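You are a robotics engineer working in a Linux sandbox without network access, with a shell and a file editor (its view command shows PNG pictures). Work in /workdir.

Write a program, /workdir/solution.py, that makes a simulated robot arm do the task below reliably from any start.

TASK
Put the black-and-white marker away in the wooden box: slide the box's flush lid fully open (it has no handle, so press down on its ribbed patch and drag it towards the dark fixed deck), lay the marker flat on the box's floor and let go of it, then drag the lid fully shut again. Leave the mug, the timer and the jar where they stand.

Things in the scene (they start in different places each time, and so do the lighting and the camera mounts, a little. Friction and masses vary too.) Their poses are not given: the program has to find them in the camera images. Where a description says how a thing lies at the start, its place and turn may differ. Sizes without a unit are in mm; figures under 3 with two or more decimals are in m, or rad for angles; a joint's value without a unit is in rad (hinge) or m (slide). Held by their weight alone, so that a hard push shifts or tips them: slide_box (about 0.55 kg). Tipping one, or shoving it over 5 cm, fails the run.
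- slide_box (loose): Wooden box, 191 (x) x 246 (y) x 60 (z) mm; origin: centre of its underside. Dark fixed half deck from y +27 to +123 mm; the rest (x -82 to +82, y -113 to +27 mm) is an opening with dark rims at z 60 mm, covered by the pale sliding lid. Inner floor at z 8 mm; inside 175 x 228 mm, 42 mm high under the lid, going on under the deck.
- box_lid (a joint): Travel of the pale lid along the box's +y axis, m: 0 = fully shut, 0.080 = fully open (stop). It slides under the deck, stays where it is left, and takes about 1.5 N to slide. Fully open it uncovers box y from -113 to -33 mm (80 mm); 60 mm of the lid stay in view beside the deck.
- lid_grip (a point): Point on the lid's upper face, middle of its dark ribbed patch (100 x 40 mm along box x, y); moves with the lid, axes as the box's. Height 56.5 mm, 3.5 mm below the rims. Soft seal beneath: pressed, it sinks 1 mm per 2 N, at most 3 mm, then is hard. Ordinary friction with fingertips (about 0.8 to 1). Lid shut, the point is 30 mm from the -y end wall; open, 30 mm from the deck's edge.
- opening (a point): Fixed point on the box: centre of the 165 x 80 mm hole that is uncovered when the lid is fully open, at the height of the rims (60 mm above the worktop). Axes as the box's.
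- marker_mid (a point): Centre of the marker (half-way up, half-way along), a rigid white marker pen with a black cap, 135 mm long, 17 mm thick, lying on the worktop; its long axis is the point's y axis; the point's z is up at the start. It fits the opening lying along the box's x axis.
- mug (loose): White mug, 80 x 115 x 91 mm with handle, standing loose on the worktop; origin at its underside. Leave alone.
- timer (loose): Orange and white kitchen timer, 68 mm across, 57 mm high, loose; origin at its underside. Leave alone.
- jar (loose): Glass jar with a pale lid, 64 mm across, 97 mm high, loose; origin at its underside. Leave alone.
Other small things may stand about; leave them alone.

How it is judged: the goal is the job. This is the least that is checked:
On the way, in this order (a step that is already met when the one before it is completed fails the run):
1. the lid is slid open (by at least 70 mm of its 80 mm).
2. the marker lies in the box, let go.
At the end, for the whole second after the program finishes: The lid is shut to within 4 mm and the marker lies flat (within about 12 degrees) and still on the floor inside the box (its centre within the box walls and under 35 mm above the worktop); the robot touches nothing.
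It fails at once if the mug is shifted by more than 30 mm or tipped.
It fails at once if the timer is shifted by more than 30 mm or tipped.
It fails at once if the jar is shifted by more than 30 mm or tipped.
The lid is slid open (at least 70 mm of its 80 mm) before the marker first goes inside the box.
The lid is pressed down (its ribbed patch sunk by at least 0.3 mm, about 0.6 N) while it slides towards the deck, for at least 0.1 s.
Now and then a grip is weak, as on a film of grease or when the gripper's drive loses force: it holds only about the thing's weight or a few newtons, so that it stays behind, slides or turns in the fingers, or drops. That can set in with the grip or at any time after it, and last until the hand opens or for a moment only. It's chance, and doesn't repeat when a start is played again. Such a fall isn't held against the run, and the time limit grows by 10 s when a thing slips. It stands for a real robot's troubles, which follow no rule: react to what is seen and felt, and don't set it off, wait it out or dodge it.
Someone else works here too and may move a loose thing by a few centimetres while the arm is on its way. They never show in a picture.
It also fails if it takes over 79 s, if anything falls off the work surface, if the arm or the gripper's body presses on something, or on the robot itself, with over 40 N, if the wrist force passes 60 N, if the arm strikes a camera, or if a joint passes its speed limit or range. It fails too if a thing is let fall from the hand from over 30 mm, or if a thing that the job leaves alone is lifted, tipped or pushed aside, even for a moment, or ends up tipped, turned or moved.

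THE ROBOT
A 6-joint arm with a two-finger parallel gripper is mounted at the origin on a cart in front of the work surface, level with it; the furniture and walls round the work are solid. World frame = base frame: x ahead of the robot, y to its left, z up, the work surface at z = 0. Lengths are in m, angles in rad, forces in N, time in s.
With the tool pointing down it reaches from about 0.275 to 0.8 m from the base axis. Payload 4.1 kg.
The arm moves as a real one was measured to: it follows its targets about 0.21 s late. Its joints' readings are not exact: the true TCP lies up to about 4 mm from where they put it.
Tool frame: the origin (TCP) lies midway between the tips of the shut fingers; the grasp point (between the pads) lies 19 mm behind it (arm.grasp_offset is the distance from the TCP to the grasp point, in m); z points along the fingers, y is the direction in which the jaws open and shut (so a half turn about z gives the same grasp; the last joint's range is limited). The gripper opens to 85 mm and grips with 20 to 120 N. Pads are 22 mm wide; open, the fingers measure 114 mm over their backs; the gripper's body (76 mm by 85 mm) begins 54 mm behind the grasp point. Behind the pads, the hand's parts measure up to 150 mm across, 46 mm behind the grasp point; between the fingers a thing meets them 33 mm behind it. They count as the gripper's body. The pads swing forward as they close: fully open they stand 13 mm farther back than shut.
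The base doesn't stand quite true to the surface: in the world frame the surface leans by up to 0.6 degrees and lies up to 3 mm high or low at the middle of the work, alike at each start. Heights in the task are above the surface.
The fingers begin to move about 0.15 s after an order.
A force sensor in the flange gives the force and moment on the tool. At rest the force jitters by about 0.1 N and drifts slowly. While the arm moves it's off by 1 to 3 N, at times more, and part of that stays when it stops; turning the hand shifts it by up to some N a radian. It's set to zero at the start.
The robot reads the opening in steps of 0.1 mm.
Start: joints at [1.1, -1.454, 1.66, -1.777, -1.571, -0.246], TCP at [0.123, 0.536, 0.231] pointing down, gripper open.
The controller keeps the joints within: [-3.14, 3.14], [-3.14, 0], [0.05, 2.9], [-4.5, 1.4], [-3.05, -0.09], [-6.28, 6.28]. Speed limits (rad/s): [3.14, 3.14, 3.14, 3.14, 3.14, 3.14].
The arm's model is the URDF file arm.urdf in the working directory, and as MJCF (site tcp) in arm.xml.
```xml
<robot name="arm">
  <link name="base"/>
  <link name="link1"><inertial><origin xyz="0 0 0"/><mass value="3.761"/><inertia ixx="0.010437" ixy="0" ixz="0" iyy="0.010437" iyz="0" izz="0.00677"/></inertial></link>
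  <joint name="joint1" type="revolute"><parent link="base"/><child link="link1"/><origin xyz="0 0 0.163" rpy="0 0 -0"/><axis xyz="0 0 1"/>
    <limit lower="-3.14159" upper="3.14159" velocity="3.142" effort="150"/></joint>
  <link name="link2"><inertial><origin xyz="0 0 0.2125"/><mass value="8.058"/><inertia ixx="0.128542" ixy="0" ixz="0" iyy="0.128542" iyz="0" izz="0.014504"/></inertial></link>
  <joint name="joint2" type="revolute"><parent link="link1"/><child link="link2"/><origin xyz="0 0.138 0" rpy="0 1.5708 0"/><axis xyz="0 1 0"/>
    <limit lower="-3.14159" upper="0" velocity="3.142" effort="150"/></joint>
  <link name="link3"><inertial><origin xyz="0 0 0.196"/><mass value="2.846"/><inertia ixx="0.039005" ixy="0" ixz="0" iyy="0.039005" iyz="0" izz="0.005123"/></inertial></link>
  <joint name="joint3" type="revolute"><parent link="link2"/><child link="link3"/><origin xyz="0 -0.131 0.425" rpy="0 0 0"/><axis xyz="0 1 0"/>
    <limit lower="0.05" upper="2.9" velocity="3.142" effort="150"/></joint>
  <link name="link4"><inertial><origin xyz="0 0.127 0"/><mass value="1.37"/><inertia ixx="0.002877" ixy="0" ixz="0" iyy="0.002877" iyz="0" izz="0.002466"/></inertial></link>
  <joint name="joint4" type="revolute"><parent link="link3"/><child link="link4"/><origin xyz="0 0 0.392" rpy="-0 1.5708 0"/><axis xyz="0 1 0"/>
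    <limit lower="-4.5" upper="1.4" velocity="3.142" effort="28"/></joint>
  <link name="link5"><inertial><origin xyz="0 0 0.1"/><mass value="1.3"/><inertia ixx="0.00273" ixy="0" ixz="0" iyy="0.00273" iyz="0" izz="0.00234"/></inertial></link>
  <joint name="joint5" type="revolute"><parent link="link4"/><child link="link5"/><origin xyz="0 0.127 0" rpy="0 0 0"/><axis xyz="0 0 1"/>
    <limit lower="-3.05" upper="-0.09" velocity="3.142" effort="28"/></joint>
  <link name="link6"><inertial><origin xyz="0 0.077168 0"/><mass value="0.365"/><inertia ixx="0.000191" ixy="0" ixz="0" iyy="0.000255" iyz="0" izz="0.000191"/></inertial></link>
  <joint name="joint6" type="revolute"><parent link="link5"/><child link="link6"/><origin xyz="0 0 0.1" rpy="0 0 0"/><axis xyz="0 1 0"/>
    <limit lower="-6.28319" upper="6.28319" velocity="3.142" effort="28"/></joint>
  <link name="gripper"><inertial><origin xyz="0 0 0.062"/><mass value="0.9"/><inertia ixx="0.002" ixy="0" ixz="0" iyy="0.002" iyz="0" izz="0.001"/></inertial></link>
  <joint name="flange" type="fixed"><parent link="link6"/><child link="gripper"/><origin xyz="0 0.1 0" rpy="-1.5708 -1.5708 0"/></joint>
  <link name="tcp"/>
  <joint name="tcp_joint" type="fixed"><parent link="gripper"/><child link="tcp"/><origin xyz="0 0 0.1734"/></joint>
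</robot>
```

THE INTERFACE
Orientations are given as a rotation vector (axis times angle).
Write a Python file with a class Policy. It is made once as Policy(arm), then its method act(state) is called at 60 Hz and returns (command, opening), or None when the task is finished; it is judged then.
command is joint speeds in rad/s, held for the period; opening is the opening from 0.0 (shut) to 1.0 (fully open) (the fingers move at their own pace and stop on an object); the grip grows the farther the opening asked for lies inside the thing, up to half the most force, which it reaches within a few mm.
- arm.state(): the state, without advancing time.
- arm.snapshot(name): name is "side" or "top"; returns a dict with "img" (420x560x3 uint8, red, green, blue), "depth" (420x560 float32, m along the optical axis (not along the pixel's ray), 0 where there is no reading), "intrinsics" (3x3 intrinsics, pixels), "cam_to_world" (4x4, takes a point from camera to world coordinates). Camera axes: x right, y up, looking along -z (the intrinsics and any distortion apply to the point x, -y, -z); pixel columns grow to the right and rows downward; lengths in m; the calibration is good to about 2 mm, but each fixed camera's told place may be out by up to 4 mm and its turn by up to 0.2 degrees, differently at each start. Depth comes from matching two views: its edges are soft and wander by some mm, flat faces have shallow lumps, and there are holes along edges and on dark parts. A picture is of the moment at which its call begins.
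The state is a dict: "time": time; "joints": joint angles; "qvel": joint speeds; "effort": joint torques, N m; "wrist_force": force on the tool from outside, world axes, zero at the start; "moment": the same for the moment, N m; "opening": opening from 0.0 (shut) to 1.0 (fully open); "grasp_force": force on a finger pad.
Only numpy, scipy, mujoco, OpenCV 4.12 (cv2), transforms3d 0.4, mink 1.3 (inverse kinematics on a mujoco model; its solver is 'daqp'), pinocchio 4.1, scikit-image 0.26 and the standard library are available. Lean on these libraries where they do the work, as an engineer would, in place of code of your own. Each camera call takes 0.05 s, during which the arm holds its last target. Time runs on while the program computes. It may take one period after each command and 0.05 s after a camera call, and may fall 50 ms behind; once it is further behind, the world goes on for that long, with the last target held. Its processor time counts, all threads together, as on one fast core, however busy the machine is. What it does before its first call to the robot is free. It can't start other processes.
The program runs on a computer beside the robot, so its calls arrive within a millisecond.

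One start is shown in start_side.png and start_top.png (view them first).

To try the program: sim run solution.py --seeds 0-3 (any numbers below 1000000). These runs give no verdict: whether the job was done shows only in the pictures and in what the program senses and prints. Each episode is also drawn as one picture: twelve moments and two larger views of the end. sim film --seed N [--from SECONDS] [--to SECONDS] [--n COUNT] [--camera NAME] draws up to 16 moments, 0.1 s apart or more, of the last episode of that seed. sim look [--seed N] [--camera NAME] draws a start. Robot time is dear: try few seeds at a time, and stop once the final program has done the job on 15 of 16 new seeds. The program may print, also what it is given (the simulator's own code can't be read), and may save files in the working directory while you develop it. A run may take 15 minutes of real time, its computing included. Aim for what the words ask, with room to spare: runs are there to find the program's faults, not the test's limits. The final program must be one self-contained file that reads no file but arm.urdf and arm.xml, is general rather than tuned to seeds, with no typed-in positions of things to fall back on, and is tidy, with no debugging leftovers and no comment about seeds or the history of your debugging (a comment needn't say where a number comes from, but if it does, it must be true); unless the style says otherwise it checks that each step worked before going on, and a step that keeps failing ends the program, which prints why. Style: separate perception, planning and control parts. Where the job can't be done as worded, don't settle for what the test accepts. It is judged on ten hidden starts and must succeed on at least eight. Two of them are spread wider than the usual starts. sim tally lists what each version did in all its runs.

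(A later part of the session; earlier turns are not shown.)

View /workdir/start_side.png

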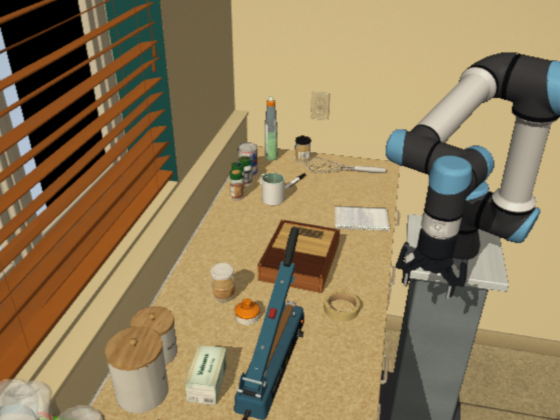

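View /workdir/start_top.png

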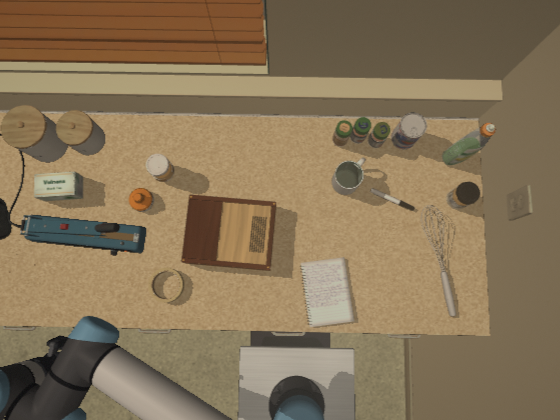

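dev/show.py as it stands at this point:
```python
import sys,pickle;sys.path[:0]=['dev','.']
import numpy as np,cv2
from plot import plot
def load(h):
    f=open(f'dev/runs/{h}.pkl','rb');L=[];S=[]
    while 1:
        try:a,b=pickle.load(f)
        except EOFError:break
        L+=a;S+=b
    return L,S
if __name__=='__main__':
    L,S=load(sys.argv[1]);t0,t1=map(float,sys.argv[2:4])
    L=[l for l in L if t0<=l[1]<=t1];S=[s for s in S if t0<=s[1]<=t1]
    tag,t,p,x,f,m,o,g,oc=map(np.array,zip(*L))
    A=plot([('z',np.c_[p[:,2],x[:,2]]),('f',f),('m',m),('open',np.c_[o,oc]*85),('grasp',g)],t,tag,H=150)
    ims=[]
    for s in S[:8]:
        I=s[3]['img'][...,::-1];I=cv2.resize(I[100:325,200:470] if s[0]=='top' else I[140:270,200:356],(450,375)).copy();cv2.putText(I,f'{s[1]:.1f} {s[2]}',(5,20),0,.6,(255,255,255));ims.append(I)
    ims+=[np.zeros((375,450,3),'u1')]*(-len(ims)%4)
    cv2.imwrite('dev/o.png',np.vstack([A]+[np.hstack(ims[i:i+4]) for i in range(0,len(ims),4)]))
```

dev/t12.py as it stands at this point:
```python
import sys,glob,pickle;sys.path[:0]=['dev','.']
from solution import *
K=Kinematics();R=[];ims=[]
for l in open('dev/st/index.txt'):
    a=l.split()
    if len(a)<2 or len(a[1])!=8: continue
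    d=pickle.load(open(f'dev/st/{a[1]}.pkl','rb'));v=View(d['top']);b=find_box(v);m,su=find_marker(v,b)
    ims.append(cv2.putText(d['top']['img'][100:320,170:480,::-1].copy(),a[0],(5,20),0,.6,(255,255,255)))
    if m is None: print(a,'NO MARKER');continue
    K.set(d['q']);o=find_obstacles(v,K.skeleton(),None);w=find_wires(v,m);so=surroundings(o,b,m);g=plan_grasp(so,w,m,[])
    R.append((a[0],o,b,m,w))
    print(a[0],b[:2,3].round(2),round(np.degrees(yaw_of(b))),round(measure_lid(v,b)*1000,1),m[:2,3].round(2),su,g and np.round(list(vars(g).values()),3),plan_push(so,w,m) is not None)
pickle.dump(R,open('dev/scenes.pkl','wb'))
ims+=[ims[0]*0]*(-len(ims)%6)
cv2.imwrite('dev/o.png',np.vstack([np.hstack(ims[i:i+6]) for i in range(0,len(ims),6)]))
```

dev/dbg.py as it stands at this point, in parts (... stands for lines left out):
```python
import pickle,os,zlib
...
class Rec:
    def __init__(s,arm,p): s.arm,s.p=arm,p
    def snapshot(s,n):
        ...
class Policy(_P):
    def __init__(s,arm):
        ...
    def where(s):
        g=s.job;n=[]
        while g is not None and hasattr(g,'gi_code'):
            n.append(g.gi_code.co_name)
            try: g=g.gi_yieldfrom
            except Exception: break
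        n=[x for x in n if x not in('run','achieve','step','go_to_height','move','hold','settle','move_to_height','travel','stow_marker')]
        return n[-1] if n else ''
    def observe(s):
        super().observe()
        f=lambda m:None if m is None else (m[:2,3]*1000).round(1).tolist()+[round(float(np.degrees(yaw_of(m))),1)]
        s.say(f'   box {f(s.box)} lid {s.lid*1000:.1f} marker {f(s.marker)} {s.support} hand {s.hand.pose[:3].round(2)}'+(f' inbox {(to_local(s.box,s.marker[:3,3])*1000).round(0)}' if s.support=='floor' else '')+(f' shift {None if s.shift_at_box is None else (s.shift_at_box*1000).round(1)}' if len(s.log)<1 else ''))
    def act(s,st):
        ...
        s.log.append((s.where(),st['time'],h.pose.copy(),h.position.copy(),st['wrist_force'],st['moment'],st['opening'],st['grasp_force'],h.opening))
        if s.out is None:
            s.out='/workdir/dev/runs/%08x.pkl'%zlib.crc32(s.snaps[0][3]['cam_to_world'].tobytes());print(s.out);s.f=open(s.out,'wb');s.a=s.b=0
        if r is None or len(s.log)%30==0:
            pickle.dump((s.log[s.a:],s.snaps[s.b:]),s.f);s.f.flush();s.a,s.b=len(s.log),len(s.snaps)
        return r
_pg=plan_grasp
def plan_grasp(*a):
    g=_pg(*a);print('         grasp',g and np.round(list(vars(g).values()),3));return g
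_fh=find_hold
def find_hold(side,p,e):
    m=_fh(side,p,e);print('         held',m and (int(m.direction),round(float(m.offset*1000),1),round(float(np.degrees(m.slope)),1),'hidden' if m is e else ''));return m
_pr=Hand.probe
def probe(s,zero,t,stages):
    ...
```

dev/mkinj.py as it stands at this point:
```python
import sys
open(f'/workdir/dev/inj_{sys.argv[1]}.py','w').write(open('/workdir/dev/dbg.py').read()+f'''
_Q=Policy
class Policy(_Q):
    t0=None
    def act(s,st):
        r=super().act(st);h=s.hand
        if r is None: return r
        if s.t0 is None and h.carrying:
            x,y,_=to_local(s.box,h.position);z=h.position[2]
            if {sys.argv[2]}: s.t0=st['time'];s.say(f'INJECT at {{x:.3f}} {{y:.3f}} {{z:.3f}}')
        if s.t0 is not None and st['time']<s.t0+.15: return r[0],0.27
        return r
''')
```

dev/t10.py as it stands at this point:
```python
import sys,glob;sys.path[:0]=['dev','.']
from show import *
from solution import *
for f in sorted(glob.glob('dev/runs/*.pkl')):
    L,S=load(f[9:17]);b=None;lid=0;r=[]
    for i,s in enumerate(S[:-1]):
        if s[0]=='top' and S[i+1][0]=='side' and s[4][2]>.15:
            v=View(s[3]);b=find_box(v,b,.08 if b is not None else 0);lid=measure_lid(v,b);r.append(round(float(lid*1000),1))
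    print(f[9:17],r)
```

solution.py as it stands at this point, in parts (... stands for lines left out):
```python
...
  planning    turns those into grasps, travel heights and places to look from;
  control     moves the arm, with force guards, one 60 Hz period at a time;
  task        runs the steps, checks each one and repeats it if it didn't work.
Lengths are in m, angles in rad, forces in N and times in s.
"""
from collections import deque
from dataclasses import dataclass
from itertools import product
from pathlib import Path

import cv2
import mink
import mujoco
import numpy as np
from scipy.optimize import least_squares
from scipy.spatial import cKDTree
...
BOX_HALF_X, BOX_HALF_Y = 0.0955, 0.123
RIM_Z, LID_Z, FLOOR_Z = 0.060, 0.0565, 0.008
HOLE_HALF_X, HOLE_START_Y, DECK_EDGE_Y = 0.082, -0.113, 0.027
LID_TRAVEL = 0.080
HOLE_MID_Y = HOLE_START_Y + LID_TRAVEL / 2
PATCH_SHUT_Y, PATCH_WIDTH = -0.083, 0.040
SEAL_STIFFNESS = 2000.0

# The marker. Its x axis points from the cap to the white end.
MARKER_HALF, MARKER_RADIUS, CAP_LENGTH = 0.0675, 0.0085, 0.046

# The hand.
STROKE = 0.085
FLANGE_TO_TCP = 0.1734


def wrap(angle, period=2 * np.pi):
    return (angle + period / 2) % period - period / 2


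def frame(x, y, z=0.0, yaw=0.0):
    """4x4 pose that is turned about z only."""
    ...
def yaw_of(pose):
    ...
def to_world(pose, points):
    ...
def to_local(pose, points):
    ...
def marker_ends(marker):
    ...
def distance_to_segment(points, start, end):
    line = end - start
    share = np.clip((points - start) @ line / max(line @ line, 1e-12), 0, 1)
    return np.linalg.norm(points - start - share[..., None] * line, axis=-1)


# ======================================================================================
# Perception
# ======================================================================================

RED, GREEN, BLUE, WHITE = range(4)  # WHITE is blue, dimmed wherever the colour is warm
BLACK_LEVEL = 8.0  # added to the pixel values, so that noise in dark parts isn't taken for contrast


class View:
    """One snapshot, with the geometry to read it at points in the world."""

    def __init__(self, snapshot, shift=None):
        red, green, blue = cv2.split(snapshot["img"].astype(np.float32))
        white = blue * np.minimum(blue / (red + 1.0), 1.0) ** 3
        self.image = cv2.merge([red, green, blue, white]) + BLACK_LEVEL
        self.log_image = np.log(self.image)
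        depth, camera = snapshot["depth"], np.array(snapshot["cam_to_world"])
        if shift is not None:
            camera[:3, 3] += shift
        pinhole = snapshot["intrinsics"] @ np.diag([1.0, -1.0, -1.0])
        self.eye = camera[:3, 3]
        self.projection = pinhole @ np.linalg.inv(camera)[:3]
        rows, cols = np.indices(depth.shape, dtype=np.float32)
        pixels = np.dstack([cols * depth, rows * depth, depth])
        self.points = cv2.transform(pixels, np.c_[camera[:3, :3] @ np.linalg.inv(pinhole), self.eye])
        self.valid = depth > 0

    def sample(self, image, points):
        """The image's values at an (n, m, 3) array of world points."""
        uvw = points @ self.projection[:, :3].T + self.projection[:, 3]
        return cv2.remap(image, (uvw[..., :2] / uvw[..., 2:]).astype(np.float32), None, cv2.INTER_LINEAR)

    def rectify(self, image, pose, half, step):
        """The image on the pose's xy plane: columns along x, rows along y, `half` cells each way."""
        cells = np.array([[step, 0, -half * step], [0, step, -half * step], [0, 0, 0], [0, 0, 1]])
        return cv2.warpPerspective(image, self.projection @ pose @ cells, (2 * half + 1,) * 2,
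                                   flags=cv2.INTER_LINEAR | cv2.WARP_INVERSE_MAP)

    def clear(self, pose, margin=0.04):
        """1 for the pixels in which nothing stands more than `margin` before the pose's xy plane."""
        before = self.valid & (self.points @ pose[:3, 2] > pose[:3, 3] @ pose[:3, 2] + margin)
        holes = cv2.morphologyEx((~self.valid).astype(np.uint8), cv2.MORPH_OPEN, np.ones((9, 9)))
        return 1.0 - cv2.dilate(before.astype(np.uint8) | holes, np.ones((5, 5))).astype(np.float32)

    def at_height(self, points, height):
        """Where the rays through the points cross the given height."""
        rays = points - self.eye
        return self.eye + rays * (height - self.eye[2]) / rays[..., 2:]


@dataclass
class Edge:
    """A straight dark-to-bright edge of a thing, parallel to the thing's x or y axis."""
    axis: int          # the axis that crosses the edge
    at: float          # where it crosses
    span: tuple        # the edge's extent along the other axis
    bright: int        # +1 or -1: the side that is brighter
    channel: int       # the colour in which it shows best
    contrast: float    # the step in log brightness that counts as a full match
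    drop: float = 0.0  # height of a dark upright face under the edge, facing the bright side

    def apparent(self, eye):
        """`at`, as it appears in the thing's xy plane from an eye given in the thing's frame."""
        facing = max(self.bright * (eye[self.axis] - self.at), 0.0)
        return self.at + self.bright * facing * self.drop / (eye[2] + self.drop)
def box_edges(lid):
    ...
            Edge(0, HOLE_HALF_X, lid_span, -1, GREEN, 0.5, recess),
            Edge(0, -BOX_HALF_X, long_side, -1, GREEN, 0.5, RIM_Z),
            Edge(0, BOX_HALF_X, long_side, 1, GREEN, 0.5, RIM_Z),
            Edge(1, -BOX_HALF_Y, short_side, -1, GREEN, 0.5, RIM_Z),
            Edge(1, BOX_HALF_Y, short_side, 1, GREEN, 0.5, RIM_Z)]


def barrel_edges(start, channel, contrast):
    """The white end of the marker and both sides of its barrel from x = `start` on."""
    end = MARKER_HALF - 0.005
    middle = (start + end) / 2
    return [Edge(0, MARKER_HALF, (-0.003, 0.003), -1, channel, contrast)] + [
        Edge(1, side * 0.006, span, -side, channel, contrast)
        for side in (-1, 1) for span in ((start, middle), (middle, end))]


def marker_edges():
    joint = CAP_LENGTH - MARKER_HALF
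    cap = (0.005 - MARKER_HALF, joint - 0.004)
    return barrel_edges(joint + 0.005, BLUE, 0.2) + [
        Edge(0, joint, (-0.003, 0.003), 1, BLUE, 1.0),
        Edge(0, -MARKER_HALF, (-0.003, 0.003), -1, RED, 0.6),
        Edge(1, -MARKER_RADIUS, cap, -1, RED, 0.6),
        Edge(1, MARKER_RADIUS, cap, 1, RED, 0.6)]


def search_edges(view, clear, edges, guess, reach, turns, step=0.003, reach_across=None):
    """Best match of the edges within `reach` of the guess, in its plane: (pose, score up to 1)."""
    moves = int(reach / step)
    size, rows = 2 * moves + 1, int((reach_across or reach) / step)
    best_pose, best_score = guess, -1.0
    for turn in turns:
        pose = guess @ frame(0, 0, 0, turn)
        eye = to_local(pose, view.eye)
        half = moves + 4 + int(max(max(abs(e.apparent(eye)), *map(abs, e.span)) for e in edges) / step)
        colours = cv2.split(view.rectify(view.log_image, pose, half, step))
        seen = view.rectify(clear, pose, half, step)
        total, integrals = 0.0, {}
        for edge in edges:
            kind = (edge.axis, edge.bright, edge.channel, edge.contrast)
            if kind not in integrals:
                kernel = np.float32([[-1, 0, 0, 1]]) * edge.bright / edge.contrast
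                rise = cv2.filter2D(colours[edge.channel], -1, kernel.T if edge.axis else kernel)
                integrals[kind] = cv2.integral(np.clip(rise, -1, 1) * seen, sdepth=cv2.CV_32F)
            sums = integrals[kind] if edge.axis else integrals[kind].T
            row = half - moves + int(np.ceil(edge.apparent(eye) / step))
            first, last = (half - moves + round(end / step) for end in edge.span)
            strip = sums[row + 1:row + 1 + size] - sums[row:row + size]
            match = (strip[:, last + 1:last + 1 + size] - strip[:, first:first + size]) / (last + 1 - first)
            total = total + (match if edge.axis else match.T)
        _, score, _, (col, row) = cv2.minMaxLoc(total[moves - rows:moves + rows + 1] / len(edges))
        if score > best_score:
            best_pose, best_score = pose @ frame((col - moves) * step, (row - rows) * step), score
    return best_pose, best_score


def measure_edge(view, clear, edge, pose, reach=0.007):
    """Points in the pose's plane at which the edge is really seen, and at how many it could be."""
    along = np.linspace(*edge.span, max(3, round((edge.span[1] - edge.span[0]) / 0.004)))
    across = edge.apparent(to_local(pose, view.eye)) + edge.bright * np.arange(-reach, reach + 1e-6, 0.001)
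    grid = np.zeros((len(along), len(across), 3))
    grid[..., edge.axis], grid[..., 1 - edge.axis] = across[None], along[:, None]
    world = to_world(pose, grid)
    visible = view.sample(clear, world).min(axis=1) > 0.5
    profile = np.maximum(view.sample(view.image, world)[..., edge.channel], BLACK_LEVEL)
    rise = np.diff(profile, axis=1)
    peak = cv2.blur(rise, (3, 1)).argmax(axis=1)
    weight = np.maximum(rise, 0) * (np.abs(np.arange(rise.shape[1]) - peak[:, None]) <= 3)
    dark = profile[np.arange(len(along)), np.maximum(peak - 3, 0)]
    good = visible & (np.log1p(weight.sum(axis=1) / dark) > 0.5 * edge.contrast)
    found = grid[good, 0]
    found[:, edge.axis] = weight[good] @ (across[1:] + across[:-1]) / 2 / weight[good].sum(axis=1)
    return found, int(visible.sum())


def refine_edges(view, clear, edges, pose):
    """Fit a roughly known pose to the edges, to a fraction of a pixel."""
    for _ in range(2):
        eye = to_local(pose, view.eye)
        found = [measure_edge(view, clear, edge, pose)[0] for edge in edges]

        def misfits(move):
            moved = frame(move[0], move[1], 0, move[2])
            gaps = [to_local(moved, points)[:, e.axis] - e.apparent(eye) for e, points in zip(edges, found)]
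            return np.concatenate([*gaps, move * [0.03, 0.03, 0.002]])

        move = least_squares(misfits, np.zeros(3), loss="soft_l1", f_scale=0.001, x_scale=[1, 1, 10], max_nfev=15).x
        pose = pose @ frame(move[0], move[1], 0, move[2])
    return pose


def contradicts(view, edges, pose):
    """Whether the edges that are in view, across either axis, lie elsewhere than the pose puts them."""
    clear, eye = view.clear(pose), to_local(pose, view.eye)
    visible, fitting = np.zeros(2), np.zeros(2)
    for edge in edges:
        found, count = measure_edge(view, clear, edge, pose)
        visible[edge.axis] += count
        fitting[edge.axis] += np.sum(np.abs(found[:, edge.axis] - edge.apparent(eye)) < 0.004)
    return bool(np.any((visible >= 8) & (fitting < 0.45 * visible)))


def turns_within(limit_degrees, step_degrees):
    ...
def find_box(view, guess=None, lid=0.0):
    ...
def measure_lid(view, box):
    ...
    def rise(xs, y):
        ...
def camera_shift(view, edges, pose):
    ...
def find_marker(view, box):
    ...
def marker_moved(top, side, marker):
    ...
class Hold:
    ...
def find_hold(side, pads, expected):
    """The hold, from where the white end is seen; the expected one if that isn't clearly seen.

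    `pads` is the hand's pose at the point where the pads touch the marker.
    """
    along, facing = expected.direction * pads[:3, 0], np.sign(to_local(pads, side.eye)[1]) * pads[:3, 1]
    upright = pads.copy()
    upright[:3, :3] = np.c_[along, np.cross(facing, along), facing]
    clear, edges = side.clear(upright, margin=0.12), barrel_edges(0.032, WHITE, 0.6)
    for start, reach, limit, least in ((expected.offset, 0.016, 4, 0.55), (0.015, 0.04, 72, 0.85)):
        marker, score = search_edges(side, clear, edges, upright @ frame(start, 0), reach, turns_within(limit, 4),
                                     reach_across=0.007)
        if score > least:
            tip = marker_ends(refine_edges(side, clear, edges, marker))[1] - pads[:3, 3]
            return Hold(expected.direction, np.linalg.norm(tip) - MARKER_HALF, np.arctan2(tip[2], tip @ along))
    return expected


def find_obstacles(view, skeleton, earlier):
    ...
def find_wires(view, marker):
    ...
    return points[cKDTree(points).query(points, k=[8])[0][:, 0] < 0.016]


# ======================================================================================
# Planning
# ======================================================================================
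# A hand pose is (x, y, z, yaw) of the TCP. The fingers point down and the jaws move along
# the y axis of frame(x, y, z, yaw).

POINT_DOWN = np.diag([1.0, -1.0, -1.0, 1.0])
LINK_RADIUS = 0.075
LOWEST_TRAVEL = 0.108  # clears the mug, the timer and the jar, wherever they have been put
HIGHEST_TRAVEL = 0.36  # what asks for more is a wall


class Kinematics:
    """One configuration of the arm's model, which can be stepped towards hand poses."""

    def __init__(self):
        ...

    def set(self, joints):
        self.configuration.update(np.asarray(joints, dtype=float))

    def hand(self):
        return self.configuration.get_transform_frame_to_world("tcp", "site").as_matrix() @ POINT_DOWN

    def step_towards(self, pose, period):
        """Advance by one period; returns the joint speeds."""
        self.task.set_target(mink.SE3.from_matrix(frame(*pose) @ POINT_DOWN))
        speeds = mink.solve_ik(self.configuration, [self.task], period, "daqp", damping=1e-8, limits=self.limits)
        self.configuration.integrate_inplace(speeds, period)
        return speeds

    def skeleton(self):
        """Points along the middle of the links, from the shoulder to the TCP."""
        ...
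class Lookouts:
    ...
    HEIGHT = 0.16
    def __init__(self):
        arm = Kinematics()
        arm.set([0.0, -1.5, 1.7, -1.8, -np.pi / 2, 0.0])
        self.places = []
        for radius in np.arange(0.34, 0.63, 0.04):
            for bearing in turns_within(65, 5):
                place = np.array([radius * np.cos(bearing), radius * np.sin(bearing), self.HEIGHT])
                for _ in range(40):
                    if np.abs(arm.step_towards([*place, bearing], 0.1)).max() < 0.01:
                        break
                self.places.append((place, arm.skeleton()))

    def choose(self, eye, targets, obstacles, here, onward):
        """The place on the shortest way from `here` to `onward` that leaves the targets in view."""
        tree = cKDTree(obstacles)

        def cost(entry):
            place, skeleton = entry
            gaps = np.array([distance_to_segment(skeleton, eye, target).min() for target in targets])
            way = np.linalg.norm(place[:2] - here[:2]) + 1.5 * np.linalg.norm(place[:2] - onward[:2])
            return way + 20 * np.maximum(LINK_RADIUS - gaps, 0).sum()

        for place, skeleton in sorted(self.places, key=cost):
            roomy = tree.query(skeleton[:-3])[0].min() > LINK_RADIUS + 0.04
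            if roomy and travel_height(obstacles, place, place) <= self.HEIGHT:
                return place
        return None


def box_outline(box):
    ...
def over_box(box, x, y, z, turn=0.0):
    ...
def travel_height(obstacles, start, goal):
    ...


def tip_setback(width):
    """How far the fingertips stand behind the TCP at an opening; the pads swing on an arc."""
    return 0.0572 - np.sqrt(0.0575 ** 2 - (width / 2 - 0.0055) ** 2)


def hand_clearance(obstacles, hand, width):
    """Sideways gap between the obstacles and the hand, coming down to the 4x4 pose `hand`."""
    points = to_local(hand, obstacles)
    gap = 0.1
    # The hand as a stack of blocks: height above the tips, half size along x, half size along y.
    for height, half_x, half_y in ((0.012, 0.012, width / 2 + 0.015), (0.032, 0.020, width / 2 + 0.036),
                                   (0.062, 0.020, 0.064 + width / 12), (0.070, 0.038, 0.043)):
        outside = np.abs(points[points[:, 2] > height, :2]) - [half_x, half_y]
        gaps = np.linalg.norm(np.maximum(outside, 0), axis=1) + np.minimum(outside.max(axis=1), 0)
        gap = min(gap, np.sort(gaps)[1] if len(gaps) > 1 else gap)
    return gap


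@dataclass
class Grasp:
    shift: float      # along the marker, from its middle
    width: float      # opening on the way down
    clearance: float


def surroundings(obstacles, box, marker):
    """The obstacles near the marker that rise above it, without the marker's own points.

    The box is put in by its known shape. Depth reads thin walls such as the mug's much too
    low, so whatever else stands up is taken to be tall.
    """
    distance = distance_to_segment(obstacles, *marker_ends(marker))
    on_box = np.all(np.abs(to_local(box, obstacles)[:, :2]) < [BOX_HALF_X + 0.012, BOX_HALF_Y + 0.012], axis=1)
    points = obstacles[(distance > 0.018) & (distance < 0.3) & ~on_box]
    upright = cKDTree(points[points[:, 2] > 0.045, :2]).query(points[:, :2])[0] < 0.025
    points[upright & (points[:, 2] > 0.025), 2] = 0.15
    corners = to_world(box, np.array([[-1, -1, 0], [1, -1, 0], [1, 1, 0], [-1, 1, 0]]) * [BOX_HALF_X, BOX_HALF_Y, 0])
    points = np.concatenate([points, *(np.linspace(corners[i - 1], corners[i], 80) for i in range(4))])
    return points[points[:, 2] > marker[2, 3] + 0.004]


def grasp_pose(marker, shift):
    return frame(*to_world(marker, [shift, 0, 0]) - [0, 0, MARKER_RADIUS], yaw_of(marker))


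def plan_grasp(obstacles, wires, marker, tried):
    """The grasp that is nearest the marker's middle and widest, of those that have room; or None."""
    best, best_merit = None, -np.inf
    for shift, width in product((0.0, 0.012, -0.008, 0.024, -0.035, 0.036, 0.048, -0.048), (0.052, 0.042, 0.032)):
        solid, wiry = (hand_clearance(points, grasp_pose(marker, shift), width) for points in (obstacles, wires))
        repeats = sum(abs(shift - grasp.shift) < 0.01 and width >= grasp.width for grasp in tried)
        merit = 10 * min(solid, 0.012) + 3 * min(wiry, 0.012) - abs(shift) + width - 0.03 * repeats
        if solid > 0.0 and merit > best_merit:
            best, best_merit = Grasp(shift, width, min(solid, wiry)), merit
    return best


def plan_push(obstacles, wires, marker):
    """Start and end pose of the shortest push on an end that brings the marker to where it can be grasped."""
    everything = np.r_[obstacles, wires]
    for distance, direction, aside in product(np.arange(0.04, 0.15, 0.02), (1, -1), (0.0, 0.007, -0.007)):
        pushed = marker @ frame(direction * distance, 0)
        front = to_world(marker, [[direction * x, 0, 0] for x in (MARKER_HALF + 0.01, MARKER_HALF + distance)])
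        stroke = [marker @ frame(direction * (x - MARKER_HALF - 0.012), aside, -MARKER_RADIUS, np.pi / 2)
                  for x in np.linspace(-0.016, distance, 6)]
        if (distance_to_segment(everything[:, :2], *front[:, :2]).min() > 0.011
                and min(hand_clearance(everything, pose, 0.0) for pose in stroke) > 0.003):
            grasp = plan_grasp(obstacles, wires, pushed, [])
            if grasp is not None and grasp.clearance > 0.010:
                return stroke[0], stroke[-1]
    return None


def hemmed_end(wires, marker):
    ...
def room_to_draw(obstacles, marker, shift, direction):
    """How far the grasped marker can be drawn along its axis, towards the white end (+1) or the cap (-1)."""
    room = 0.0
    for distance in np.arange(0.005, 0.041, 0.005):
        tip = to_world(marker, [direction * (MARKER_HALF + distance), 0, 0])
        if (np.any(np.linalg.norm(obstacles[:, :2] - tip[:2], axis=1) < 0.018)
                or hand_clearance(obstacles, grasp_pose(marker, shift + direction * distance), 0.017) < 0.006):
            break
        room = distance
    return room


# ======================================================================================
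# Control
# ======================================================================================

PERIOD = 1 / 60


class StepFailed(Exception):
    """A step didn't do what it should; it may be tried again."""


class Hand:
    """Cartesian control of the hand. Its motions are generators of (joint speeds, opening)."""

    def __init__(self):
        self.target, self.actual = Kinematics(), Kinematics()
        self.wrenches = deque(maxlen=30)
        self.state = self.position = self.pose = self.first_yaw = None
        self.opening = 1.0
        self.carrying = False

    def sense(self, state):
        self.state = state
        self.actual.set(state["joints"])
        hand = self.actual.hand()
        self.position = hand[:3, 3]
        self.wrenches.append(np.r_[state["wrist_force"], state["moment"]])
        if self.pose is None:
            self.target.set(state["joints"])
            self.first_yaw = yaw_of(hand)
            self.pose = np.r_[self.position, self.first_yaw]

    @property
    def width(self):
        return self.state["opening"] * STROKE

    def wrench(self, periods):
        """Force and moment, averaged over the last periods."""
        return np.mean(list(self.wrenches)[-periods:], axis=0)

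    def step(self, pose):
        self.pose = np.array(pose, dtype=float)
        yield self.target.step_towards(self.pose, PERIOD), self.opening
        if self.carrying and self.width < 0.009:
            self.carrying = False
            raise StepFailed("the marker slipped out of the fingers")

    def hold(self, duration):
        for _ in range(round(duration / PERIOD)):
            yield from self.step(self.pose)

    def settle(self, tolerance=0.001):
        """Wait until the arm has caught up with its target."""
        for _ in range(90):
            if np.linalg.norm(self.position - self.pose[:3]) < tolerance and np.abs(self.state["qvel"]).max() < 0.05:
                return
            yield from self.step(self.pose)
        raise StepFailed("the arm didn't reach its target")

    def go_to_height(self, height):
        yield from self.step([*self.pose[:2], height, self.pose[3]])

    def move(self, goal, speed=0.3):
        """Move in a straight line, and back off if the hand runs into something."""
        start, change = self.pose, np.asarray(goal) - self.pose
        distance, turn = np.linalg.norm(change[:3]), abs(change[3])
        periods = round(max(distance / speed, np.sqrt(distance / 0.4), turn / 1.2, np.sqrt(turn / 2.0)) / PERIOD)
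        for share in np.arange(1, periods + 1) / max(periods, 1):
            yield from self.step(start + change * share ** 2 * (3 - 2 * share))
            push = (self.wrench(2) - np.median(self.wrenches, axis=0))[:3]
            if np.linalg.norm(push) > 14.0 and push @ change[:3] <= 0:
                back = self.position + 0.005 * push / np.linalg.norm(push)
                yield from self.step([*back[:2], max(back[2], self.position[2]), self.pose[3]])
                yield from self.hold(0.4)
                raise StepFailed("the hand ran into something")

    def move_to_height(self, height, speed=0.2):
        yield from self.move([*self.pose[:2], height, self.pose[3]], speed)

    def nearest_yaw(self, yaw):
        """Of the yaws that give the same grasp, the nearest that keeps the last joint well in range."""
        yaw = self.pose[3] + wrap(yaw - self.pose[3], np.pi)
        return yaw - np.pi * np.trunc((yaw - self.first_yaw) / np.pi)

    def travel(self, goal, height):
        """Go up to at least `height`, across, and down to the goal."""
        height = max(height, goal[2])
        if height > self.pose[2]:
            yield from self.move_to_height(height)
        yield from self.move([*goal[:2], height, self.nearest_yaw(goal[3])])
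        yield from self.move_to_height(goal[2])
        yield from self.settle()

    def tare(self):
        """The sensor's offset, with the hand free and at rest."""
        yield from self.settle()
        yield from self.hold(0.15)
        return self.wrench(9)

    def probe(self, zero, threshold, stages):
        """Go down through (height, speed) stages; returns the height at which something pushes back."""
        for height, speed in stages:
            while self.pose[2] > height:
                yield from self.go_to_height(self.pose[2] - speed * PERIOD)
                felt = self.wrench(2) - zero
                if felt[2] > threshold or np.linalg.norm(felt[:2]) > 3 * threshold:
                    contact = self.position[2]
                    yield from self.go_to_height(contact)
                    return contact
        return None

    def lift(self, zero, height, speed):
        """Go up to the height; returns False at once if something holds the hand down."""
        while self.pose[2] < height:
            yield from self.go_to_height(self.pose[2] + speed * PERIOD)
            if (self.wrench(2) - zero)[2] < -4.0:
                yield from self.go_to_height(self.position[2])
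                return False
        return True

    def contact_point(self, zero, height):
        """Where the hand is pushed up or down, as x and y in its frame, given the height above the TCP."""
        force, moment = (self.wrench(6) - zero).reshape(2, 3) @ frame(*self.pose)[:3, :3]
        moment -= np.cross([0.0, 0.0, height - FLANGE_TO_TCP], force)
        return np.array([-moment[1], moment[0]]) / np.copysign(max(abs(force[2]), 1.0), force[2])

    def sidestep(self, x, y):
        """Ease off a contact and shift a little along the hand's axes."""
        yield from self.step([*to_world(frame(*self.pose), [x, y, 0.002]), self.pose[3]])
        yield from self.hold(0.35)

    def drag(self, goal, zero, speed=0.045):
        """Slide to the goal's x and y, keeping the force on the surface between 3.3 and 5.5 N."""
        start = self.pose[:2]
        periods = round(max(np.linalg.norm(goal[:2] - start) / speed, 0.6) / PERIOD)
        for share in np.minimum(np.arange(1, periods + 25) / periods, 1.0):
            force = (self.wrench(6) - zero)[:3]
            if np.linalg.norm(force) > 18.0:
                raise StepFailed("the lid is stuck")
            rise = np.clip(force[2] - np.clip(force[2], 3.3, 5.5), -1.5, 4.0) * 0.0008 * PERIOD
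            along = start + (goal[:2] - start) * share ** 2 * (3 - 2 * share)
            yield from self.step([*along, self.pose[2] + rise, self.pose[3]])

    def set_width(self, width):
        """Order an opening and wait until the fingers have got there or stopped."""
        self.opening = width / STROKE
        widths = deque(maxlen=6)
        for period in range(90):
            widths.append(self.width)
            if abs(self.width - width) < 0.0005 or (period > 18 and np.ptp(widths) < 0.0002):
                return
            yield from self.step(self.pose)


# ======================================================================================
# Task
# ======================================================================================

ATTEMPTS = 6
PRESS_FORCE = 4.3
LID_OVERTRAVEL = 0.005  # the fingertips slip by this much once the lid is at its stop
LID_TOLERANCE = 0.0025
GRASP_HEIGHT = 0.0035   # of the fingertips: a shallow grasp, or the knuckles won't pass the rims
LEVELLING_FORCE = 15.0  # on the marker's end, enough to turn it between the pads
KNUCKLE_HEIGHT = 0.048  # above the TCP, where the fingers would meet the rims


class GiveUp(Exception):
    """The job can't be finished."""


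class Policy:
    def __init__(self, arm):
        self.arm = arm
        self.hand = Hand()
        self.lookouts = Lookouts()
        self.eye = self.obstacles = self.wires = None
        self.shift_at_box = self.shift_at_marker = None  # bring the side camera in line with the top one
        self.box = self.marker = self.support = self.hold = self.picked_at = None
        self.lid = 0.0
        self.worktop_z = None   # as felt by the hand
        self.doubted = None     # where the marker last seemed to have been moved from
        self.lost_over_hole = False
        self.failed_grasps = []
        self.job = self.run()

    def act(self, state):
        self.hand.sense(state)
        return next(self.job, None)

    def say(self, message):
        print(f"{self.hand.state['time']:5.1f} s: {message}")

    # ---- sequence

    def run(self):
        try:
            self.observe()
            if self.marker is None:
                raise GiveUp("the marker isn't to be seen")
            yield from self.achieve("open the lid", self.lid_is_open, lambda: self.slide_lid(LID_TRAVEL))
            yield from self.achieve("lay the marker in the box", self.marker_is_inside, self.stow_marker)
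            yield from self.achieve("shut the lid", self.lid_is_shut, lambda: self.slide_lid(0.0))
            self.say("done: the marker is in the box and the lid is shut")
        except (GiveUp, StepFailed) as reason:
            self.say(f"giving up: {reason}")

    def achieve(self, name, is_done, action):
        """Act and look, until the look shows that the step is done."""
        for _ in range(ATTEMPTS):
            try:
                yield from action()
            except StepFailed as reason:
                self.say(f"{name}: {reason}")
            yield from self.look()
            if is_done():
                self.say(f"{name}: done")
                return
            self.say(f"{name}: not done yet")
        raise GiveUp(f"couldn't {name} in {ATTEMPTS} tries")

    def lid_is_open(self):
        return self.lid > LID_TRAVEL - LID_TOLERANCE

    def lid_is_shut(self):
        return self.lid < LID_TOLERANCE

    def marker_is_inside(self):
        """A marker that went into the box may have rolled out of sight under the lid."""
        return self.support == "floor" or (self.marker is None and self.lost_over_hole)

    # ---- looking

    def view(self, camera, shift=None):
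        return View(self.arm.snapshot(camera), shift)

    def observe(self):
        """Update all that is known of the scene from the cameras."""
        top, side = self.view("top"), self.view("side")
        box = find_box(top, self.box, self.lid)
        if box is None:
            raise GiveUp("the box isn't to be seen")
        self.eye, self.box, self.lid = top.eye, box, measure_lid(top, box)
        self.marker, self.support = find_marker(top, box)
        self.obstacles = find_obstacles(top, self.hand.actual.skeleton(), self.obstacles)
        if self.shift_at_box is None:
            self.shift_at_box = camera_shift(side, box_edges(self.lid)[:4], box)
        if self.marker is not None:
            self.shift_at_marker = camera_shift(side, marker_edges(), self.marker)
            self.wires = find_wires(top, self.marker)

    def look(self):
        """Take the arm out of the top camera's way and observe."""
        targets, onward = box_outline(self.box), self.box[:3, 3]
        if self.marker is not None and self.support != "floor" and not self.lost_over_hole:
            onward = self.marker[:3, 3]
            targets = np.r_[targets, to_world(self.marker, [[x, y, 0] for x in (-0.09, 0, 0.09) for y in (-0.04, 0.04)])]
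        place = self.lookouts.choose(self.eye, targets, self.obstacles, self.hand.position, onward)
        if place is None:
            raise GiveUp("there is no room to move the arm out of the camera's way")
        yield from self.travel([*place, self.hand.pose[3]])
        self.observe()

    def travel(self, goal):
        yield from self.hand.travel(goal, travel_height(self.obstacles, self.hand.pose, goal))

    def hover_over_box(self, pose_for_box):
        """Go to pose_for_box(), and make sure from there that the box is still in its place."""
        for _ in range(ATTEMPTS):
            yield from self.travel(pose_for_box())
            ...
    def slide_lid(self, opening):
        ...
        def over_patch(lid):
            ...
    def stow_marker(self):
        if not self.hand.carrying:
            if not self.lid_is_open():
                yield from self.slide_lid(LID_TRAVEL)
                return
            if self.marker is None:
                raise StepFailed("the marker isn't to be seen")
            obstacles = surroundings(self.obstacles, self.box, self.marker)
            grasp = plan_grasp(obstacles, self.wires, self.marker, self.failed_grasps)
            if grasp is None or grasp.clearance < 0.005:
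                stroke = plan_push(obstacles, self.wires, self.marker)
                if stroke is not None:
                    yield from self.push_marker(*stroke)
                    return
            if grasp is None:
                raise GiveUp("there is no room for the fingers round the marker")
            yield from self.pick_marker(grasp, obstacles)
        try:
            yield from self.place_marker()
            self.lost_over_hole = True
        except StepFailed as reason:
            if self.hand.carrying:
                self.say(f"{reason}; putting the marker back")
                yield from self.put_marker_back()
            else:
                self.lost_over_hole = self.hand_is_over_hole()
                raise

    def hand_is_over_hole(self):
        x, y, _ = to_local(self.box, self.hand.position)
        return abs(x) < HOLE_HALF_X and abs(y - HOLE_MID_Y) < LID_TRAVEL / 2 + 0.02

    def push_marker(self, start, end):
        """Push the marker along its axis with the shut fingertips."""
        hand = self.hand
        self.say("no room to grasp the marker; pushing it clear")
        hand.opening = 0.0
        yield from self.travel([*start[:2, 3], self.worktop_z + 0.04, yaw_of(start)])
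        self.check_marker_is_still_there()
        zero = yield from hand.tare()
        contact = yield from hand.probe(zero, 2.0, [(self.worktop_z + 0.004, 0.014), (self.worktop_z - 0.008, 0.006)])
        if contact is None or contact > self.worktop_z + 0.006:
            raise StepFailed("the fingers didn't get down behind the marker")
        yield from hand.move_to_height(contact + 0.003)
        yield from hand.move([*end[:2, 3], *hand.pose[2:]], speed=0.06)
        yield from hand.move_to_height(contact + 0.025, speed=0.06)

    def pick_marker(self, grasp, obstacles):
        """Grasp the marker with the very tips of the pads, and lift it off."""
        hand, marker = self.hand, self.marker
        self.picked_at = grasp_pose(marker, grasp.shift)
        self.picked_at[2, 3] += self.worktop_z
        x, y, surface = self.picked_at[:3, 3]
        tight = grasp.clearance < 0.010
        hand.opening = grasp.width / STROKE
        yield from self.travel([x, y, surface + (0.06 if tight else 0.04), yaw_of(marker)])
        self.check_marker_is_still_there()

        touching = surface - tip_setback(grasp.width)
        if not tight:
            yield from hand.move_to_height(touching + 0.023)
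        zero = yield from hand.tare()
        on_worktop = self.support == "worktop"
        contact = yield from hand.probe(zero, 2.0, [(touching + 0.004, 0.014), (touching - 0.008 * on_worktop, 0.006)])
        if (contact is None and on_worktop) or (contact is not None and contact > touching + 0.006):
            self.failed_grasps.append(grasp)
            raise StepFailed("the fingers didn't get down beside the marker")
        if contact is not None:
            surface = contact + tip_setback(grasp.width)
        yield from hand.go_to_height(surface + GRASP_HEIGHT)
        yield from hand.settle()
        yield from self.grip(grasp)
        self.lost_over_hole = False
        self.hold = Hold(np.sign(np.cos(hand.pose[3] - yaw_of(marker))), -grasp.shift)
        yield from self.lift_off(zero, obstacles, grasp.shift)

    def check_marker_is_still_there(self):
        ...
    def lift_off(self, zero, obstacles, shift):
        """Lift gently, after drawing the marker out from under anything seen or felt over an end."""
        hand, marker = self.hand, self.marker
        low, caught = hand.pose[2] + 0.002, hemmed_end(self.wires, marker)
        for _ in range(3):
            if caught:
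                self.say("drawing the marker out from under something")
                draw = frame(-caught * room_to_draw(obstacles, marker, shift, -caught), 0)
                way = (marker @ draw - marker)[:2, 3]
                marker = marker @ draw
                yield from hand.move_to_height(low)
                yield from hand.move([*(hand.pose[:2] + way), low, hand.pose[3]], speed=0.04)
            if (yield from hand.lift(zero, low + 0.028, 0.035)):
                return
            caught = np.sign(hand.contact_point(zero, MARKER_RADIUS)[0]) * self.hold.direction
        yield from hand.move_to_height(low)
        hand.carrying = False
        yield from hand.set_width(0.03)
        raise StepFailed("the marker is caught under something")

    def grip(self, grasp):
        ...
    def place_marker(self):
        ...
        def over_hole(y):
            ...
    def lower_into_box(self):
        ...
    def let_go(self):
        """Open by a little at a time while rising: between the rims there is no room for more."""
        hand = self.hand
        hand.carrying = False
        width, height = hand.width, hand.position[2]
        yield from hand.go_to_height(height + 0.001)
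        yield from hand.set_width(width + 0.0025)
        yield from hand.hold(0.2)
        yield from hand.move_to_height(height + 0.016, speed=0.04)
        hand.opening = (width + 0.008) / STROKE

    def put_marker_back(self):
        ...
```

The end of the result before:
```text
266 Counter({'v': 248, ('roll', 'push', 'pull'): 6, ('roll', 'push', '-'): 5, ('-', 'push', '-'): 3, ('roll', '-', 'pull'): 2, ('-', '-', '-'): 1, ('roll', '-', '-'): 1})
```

```bash
cd /workdir; python - <<'E'
exec(open('dev/ed.py').read())
# --- label
rep('''MARKER_HALF, MARKER_RADIUS, CAP_LENGTH = 0.0675, 0.0085, 0.046
''','''MARKER_HALF, MARKER_RADIUS, CAP_LENGTH = 0.0675, 0.0085, 0.046
LABEL_SPAN = (-0.010, 0.051)  # a black label on one side of the barrel, in view once it has rolled
''')
rep('''facing the bright side
''','''facing the bright side
    otherwise: "Edge | None" = None  # another way in which this edge may look

    def variants(self):
        return [self] if self.otherwise is None else [self, self.otherwise]
''')
cut("def barrel_edges","def search_edges",'''def barrel_edges(start, channel, contrast):
    """The white end of the marker, and both sides of its barrel from x = `start` on."""
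    edges = [Edge(0, MARKER_HALF, (-0.003, 0.003), -1, channel, contrast)]
    for side in (-1, 1):
        span = (start, LABEL_SPAN[1] - 0.002)
        label = Edge(1, side * 0.007, span, side, RED, 0.7)
        edges += [Edge(1, side * 0.006, span, -side, channel, contrast, otherwise=label),
                  Edge(1, side * 0.0055, (LABEL_SPAN[1] + 0.003, MARKER_HALF - 0.004), -side, channel, contrast)]
    return edges


def marker_edges():
    joint = CAP_LENGTH - MARKER_HALF
    cap = (0.005 - MARKER_HALF, joint - 0.004)
    return barrel_edges(LABEL_SPAN[0] + 0.002, BLUE, 0.2) + [
        Edge(0, joint, (-0.003, 0.003), 1, BLUE, 1.0),
        Edge(0, -MARKER_HALF, (-0.003, 0.003), -1, RED, 0.6),
        Edge(1, -MARKER_RADIUS, cap, -1, RED, 0.6),
        Edge(1, MARKER_RADIUS, cap, 1, RED, 0.6)]


''')
cut("def search_edges","def measure_edge",'''def match_edges(view, clear, edges, pose, moves, step):
    """How well the edges match, up to 1, for each shift of the pose by up to `moves` cells; rows along y."""
    eye, size = to_local(pose, view.eye), 2 * moves + 1
    half = moves + 4 + int(max(max(abs(e.apparent(eye)), *map(abs, e.span)) for e in edges) / step)
    colours = cv2.split(view.rectify(view.log_image, pose, half, step))
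    seen = view.rectify(clear, pose, half, step)

    @cache
    def integral(axis, channel, gain):
        kernel = np.float32([[-gain, 0, 0, gain]])
        rise = cv2.filter2D(colours[channel], -1, kernel.T if axis else kernel)
        return cv2.integral(np.clip(rise, -1, 1) * seen, sdepth=cv2.CV_32F)

    def match(edge):
        sums = integral(edge.axis, edge.channel, edge.bright / edge.contrast)
        across = half - moves + int(np.ceil(edge.apparent(eye) / step))
        first, last = (half - moves + round(end / step) for end in edge.span)
        (top, bottom), (left, right) = [(first, last + 1), (across, across + 1)][::-1 if edge.axis else 1]
        strip = sums[bottom:bottom + size] - sums[top:top + size]
        return (strip[:, right:right + size] - strip[:, left:left + size]) / (last + 1 - first)

    return sum(reduce(np.maximum, map(match, edge.variants())) for edge in edges) / len(edges)


def search_edges(view, clear, edges, guess, reach, turns, step=0.003, reach_across=None):
    """Best match of the edges within `reach` of the guess, in its plane: (pose, score up to 1)."""
    moves, rows = int(reach / step), int((reach_across or reach) / step)
    best_pose, best_score = guess, -1.0
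    for turn in turns:
        pose = guess @ frame(0, 0, 0, turn)
        scores = match_edges(view, clear, edges, pose, moves, step)
        _, score, _, (col, row) = cv2.minMaxLoc(scores[moves - rows:moves + rows + 1])
        if score > best_score:
            best_pose, best_score = pose @ frame((col - moves) * step, (row - rows) * step), score
    return best_pose, best_score


''')
rep("from itertools","from functools import cache, reduce\nfrom itertools")
rep('''    """Fit a roughly known pose to the edges, to a fraction of a pixel."""
''','''    """Fit a roughly known pose to the edges, to a fraction of a pixel."""
    edges = [as_seen(view, clear, edge, pose) for edge in edges]
''')
rep("def refine_edges",'''def as_seen(view, clear, edge, pose):
    """The edge as it normally looks, unless its other look fits clearly better."""
    if edge.otherwise is None:
        return edge
    normal, other = (len(measure_edge(view, clear, variant, pose, reach=0.004)[0]) for variant in edge.variants())
    return edge.otherwise if other > 1.5 * normal else edge


def refine_edges''')
rep('''    for edge in edges:
        found, count = measure_edge''','''    for edge in (as_seen(view, clear, edge, pose) for edge in edges):
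        found, count = measure_edge''')
rep("barrel_edges(0.032, WHITE","barrel_edges(0.030, WHITE")
# --- lean
rep('''    def step_towards(self, pose, period):
        """Advance by one period; returns the joint speeds."""
        self.task.set_target(mink.SE3.from_matrix(frame(*pose) @ POINT_DOWN))
''','''    def step_towards(self, pose, tilt, period):
        """Advance by one period; returns the joint speeds."""
        goal = frame(*pose) @ POINT_DOWN
        goal[:3, :3] = mink.SO3.exp(tilt).as_matrix() @ goal[:3, :3]
        self.task.set_target(mink.SE3.from_matrix(goal))
''')
rep("[*place, bearing], 0.1","[*place, bearing], UPRIGHT, 0.1")
rep('''# the y axis of frame(x, y, z, yaw).
''','''# the y axis of frame(x, y, z, yaw). A tilt is a rotation vector that leans the hand about the TCP.
''')
rep("LINK_RADIUS = 0.075\n","UPRIGHT = np.zeros(3)\nLEAN = np.radians(10)  # with more, the lower fingertip keeps the pads from reaching round the marker\nLINK_RADIUS = 0.075\n")
cut("def hand_clearance","def surroundings",'''def hand_clearance(obstacles, hand, width, lean=0.0):
    """Sideways gap between the obstacles and the hand, coming down to the 4x4 pose `hand`, leaning to +y."""
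    points = to_local(hand, obstacles)
    gap = 0.1
    # The hand as a stack of blocks: height above the tips, half size along x, half size along y.
    blocks = ((0.012, 0.012, 0.015 + width / 2), (0.032, 0.020, 0.036 + width / 2), (0.058, 0.020, 0.050 + 0.3 * width),
              (0.070, 0.038, 0.043), (0.075, 0.020, 0.064 + width / 12), (0.120, 0.020, 0.064 + width / 12))
    for height, half_x, half_y in blocks:
        beside = points[points[:, 2] + points[:, 1] * lean > height, :2]
        outside = np.abs(beside - [0.0, height * lean]) - [half_x, half_y]
        gaps = np.linalg.norm(np.maximum(outside, 0), axis=1) + np.minimum(outside.max(axis=1), 0)
        gap = min(gap, np.sort(gaps)[1] if len(gaps) > 1 else gap)
    return gap


@dataclass
class Grasp:
    shift: float  # along the marker, from its middle
    width: float  # opening on the way down
    lean: float   # towards the marker's +y
    clearance: float


''')
cut("def plan_grasp","def plan_push",'''def plan_grasp(obstacles, wires, marker, tried):
    """The most central, wide and upright grasp of those that have room; or None."""
    best, best_merit = None, -np.inf
    shifts = (0.0, 0.012, -0.008, 0.024, -0.035, 0.036, 0.048, -0.048)
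    stances = ((0.052, 0.0), (0.042, 0.0), (0.032, 0.0), (0.032, LEAN), (0.032, -LEAN))
    obstacles = obstacles[np.linalg.norm(obstacles[:, :2] - marker[:2, 3], axis=1) < 0.16]
    for shift, (width, lean) in product(shifts, stances):
        pose = grasp_pose(marker, shift)
        solid, wiry = (hand_clearance(points, pose, width, lean) for points in (obstacles, wires))
        repeats = sum(abs(shift - grasp.shift) < 0.01 and width >= grasp.width and lean == grasp.lean for grasp in tried)
        merit = 10 * min(solid, 0.012) + 6 * min(wiry, 0.009) - abs(shift) + width - 0.15 * abs(lean) - 0.04 * repeats
        if solid > 0.0 and merit > best_merit:
            best, best_merit = Grasp(shift, width, lean, min(solid, wiry)), merit
    return best


''')
rep("        self.opening = 1.0\n","        self.tilt = UPRIGHT\n        self.opening = 1.0\n")
rep("step_towards(self.pose, PERIOD)","step_towards(self.pose, self.tilt, PERIOD)")
cut("    def move(self","            push = ",'''    def move(self, goal, speed=0.3, tilt=None):
        """Move in a straight line, and back off if the hand runs into something."""
        start, change = self.pose, np.asarray(goal) - self.pose
        first_tilt, tilting = self.tilt, 0 * UPRIGHT if tilt is None else tilt - self.tilt
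        distance, turn = np.linalg.norm(change[:3]), abs(change[3]) + 3 * np.linalg.norm(tilting)
        periods = int(np.ceil(max(distance / speed, np.sqrt(distance / 0.4), turn / 1.2, np.sqrt(turn / 2.0)) / PERIOD))
        for share in smooth_ramp(periods):
            self.tilt = first_tilt + tilting * share
            yield from self.step(start + change * share)
''')
rep("0 * UPRIGHT if","np.zeros(3) if")
rep('''class StepFailed''','''def smooth_ramp(periods):
    """Shares of the way, one for each period, that start and end at rest."""
    share = np.linspace(0.0, 1.0, periods + 1)[1:]
    return share ** 2 * (3 - 2 * share)


class StepFailed''')
rep("for share in np.minimum(np.arange(1, periods + 25) / periods, 1.0):","for share in np.r_[smooth_ramp(periods), np.ones(24)]:")
rep("(goal[:2] - start) * share ** 2 * (3 - 2 * share)","(goal[:2] - start) * share")
rep("def travel(self, goal, height):","def travel(self, goal, height, tilt):")
rep("self.nearest_yaw(goal[3])])","self.nearest_yaw(goal[3])], tilt=tilt)")
rep('''    def travel(self, goal):
        yield from self.hand.travel(goal, travel_height(self.obstacles, self.hand.pose, goal))''','''    def travel(self, goal, tilt=UPRIGHT):
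        yield from self.hand.travel(goal, travel_height(self.obstacles, self.hand.pose, goal), tilt)''')
rep("(0.06 if tight else 0.04), yaw_of(marker)])","(0.06 if tight else 0.04), yaw_of(marker)], -grasp.lean * marker[:3, 0])")
rep('''        touching = surface - tip_setback(grasp.width)
''','''        tips = (grasp.width / 2 + PAD_THICKNESS) * abs(grasp.lean) - tip_setback(grasp.width)  # below the TCP
        touching = surface + tips
''')
rep('''            surface = contact + tip_setback(grasp.width)
        yield from hand.go_to_height(surface + GRASP_HEIGHT)
''','''            surface = contact - tips
        yield from hand.go_to_height(surface + max(GRASP_HEIGHT, tips + 0.0004))
''')
rep("FLANGE_TO_TCP = 0.1734\n","FLANGE_TO_TCP = 0.1734\nPAD_THICKNESS = 0.008\n")
# --- lost marker
rep('''    def choose(self, eye, targets, obstacles, here, onward):
        """The place on the shortest way from `here` to `onward` that leaves the targets in view."""''','''    def choose(self, eye, targets, obstacles, here, onward, avoid):
        """The place on the shortest way from `here` to `onward` that leaves the targets in view."""''')
rep("            return way + 20 * np.maximum(LINK_RADIUS - gaps, 0).sum()","            repeats = sum(np.linalg.norm(place - other) < 0.25 for other in avoid)\n            return way + 20 * np.maximum(LINK_RADIUS - gaps, 0).sum() + 10 * repeats")
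cut("    def look(self)","    def travel(self, goal, tilt=",'''    def look(self):
        """Take the arm out of the top camera's way and observe."""
        targets, onward = box_outline(self.box), self.box[:3, 3]
        if not self.stowed:
            onward = self.marker_area[:3, 3]
            targets = np.r_[targets, to_world(self.marker_area, list(product((-0.09, 0, 0.09), (-0.04, 0.04), [0])))]
        place = self.lookouts.choose(self.eye, targets, self.obstacles, self.hand.position, onward, self.blind_places)
        if place is None:
            raise GiveUp("there is no room to move the arm out of the camera's way")
        yield from self.travel([*place, self.hand.pose[3]])
        self.observe()
        self.blind_places = [*self.blind_places, place] if self.marker is None and not self.stowed else []

''')
rep('''        if self.marker is not None:
            self.shift_at_marker''','''        if self.marker is not None:
            self.marker_area, self.stowed = self.marker, self.support == "floor"
            self.shift_at_marker''')
cut("    def marker_is_inside","    # ---- looking",'''    def marker_is_inside(self):
        """A marker that fell at the opening, and is seen from nowhere, has rolled under the lid."""
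        x, y, _ = to_local(self.box, self.marker_area[:3, 3])
        at_opening = abs(x) < BOX_HALF_X and abs(y - HOLE_MID_Y) < 0.1
        self.stowed = self.stowed or (at_opening and len(self.blind_places) >= 2 and not self.hand.carrying)
        return self.stowed

''')
rep('''        self.lost_over_hole = False
        self.failed''','''        self.marker_area = None  # where the marker was last seen or felt
        self.blind_places = []  # from which it couldn't be seen since
        self.stowed = False
        self.failed''')
rep("        self.lost_over_hole = False\n","")
cut("        try:\n            yield from self.place_marker()","    def push_marker",'''        try:
            yield from self.place_marker()
        except StepFailed as reason:
            if not self.hand.carrying:
                raise
            self.say(f"{reason}; putting the marker back")
            yield from self.put_marker_back()

''')
rep('''        self.hand.sense(state)
''','''        self.hand.sense(state)
        if self.hand.carrying:
            self.marker_area = frame(*self.hand.position[:2], MARKER_RADIUS, self.hand.pose[3])
''')
rep('''        hand.carrying = False
        width, height''','''        hand.carrying, self.stowed = False, True
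        width, height''')
save()
s=open('dev/dbg.py').read()
cut("_pg=","_fh=","")
rep("    def observe(s):","    def pick_marker(s,g,o):\n        print('         grasp',np.round(list(vars(g).values()),3));yield from super().pick_marker(g,o)\n    def observe(s):")
open('dev/dbg.py','w').write(s)
E
cat > dev/t13.py <<'E'
import sys,glob,time;sys.path[:0]=['dev','.']
from show import *
import solution;from solution import *
se=solution.search_edges;sc=[]
def f(*a,**k):
    r=se(*a,**k);sc.append(round(r[1],2));return r
solution.search_edges=f
for fn in sorted(glob.glob('dev/runs/*.pkl')):
    L,S=load(fn[9:17]);b=None;r=[]
    for i,s in enumerate(S[:-1]):
        if s[0]=='top' and S[i+1][0]=='side' and s[4][2]>.15:
            v=View(s[3]);b=find_box(v,b,.08 if b is not None else 0);t=time.process_time();m,su=find_marker(v,b);r.append(f'{su and su[0]}{sc[-2]}/{sc[-1]}')
    print(fn[9:17],*r,round(time.process_time()-t,2))
E
python dev/t13.py; python dev/t12.py | awk '$0~/None|NO|0.175/'
```

```text
092b99d5 w0.94/1.0 w0.93/1.0 f0.99/1.0 None0.71/0.7 0.81
1100a156 w0.98/0.99 w0.98/0.99 f0.9/0.96 None0.75/0.76 0.8
16c84d0e w0.98/1.0 w0.98/0.99 f0.95/1.0 None0.69/0.73 0.79
2383bb46 w0.99/1.0 w0.98/1.0 f0.97/1.0 None0.68/0.65 0.8
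2eb21db0 w0.97/1.0 w0.96/1.0 0.78
36851add w1.0/1.0 w1.0/1.0 w0.95/0.99 None0.65/0.66 None0.71/0.73 None0.65/0.71 None0.65/0.71 None0.65/0.71 0.88
3e9ad6f4 w0.99/1.0 w0.99/1.0 f0.98/1.0 None0.71/0.72 0.74
3f16f5ca w0.94/1.0 w0.94/1.0 w0.99/0.99 f0.99/1.0 None0.67/0.71 0.77
5bd6a818 w0.91/0.91 w0.93/0.92 w0.93/0.92 w1.0/1.0 w0.99/1.0 w0.98/1.0 f0.97/0.97 None0.72/0.75 None0.71/0.66 0.87
62cfb39c w0.93/1.0 w0.94/1.0 f0.99/1.0 None0.65/0.65 0.86
7047c78f w0.98/1.0 w0.98/1.0 w1.0/1.0 f0.99/1.0 None0.69/0.72 0.76
82e69da0 w0.96/1.0 w0.94/0.99 f1.0/1.0 None0.7/0.73 0.81
a22ff9f2 w0.99/1.0 w0.99/1.0 w1.0/1.0 f1.0/1.0 None0.68/0.69 1.17
a7cfe75d w0.87/0.92 w0.87/0.92 f0.93/0.98 None0.7/0.74 0.83
bcf1fc47 w0.97/1.0 w0.94/0.99 f1.0/1.0 None0.7/0.7 0.81
ccc0f41c w0.93/1.0 w0.96/1.0 f1.0/1.0 None0.68/0.72 0.91
d530e747 w0.99/1.0 w0.97/0.97 f1.0/1.0 None0.67/0.7 0.8
d7c2df9b w1.0/1.0 w1.0/1.0 f1.0/1.0 None0.72/0.72 0.82
ddc694fc w0.99/1.0 w0.99/1.0 w0.97/0.98 w0.95/0.97 f0.99/1.0 None0.65/0.66 0.78
de563080 w0.97/1.0 w0.99/1.0 f1.0/1.0 None0.69/0.74 0.79
ee27a8c2 w0.97/0.98 w0.98/0.98 f1.0/1.0 None0.67/0.69 0.82
f344872c w0.98/0.99 w0.98/0.99 w0.96/0.99 f0.99/1.0 None0.68/0.67 0.79
130: [0.6 0. ] -12 2.0 [ 0.52 -0.3 ] worktop [-0.048  0.032  0.175  0.007] True
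145: [0.57 0.11] -10 3.5 [ 0.59 -0.16] worktop [0.048 0.032 0.175 0.004] True
```

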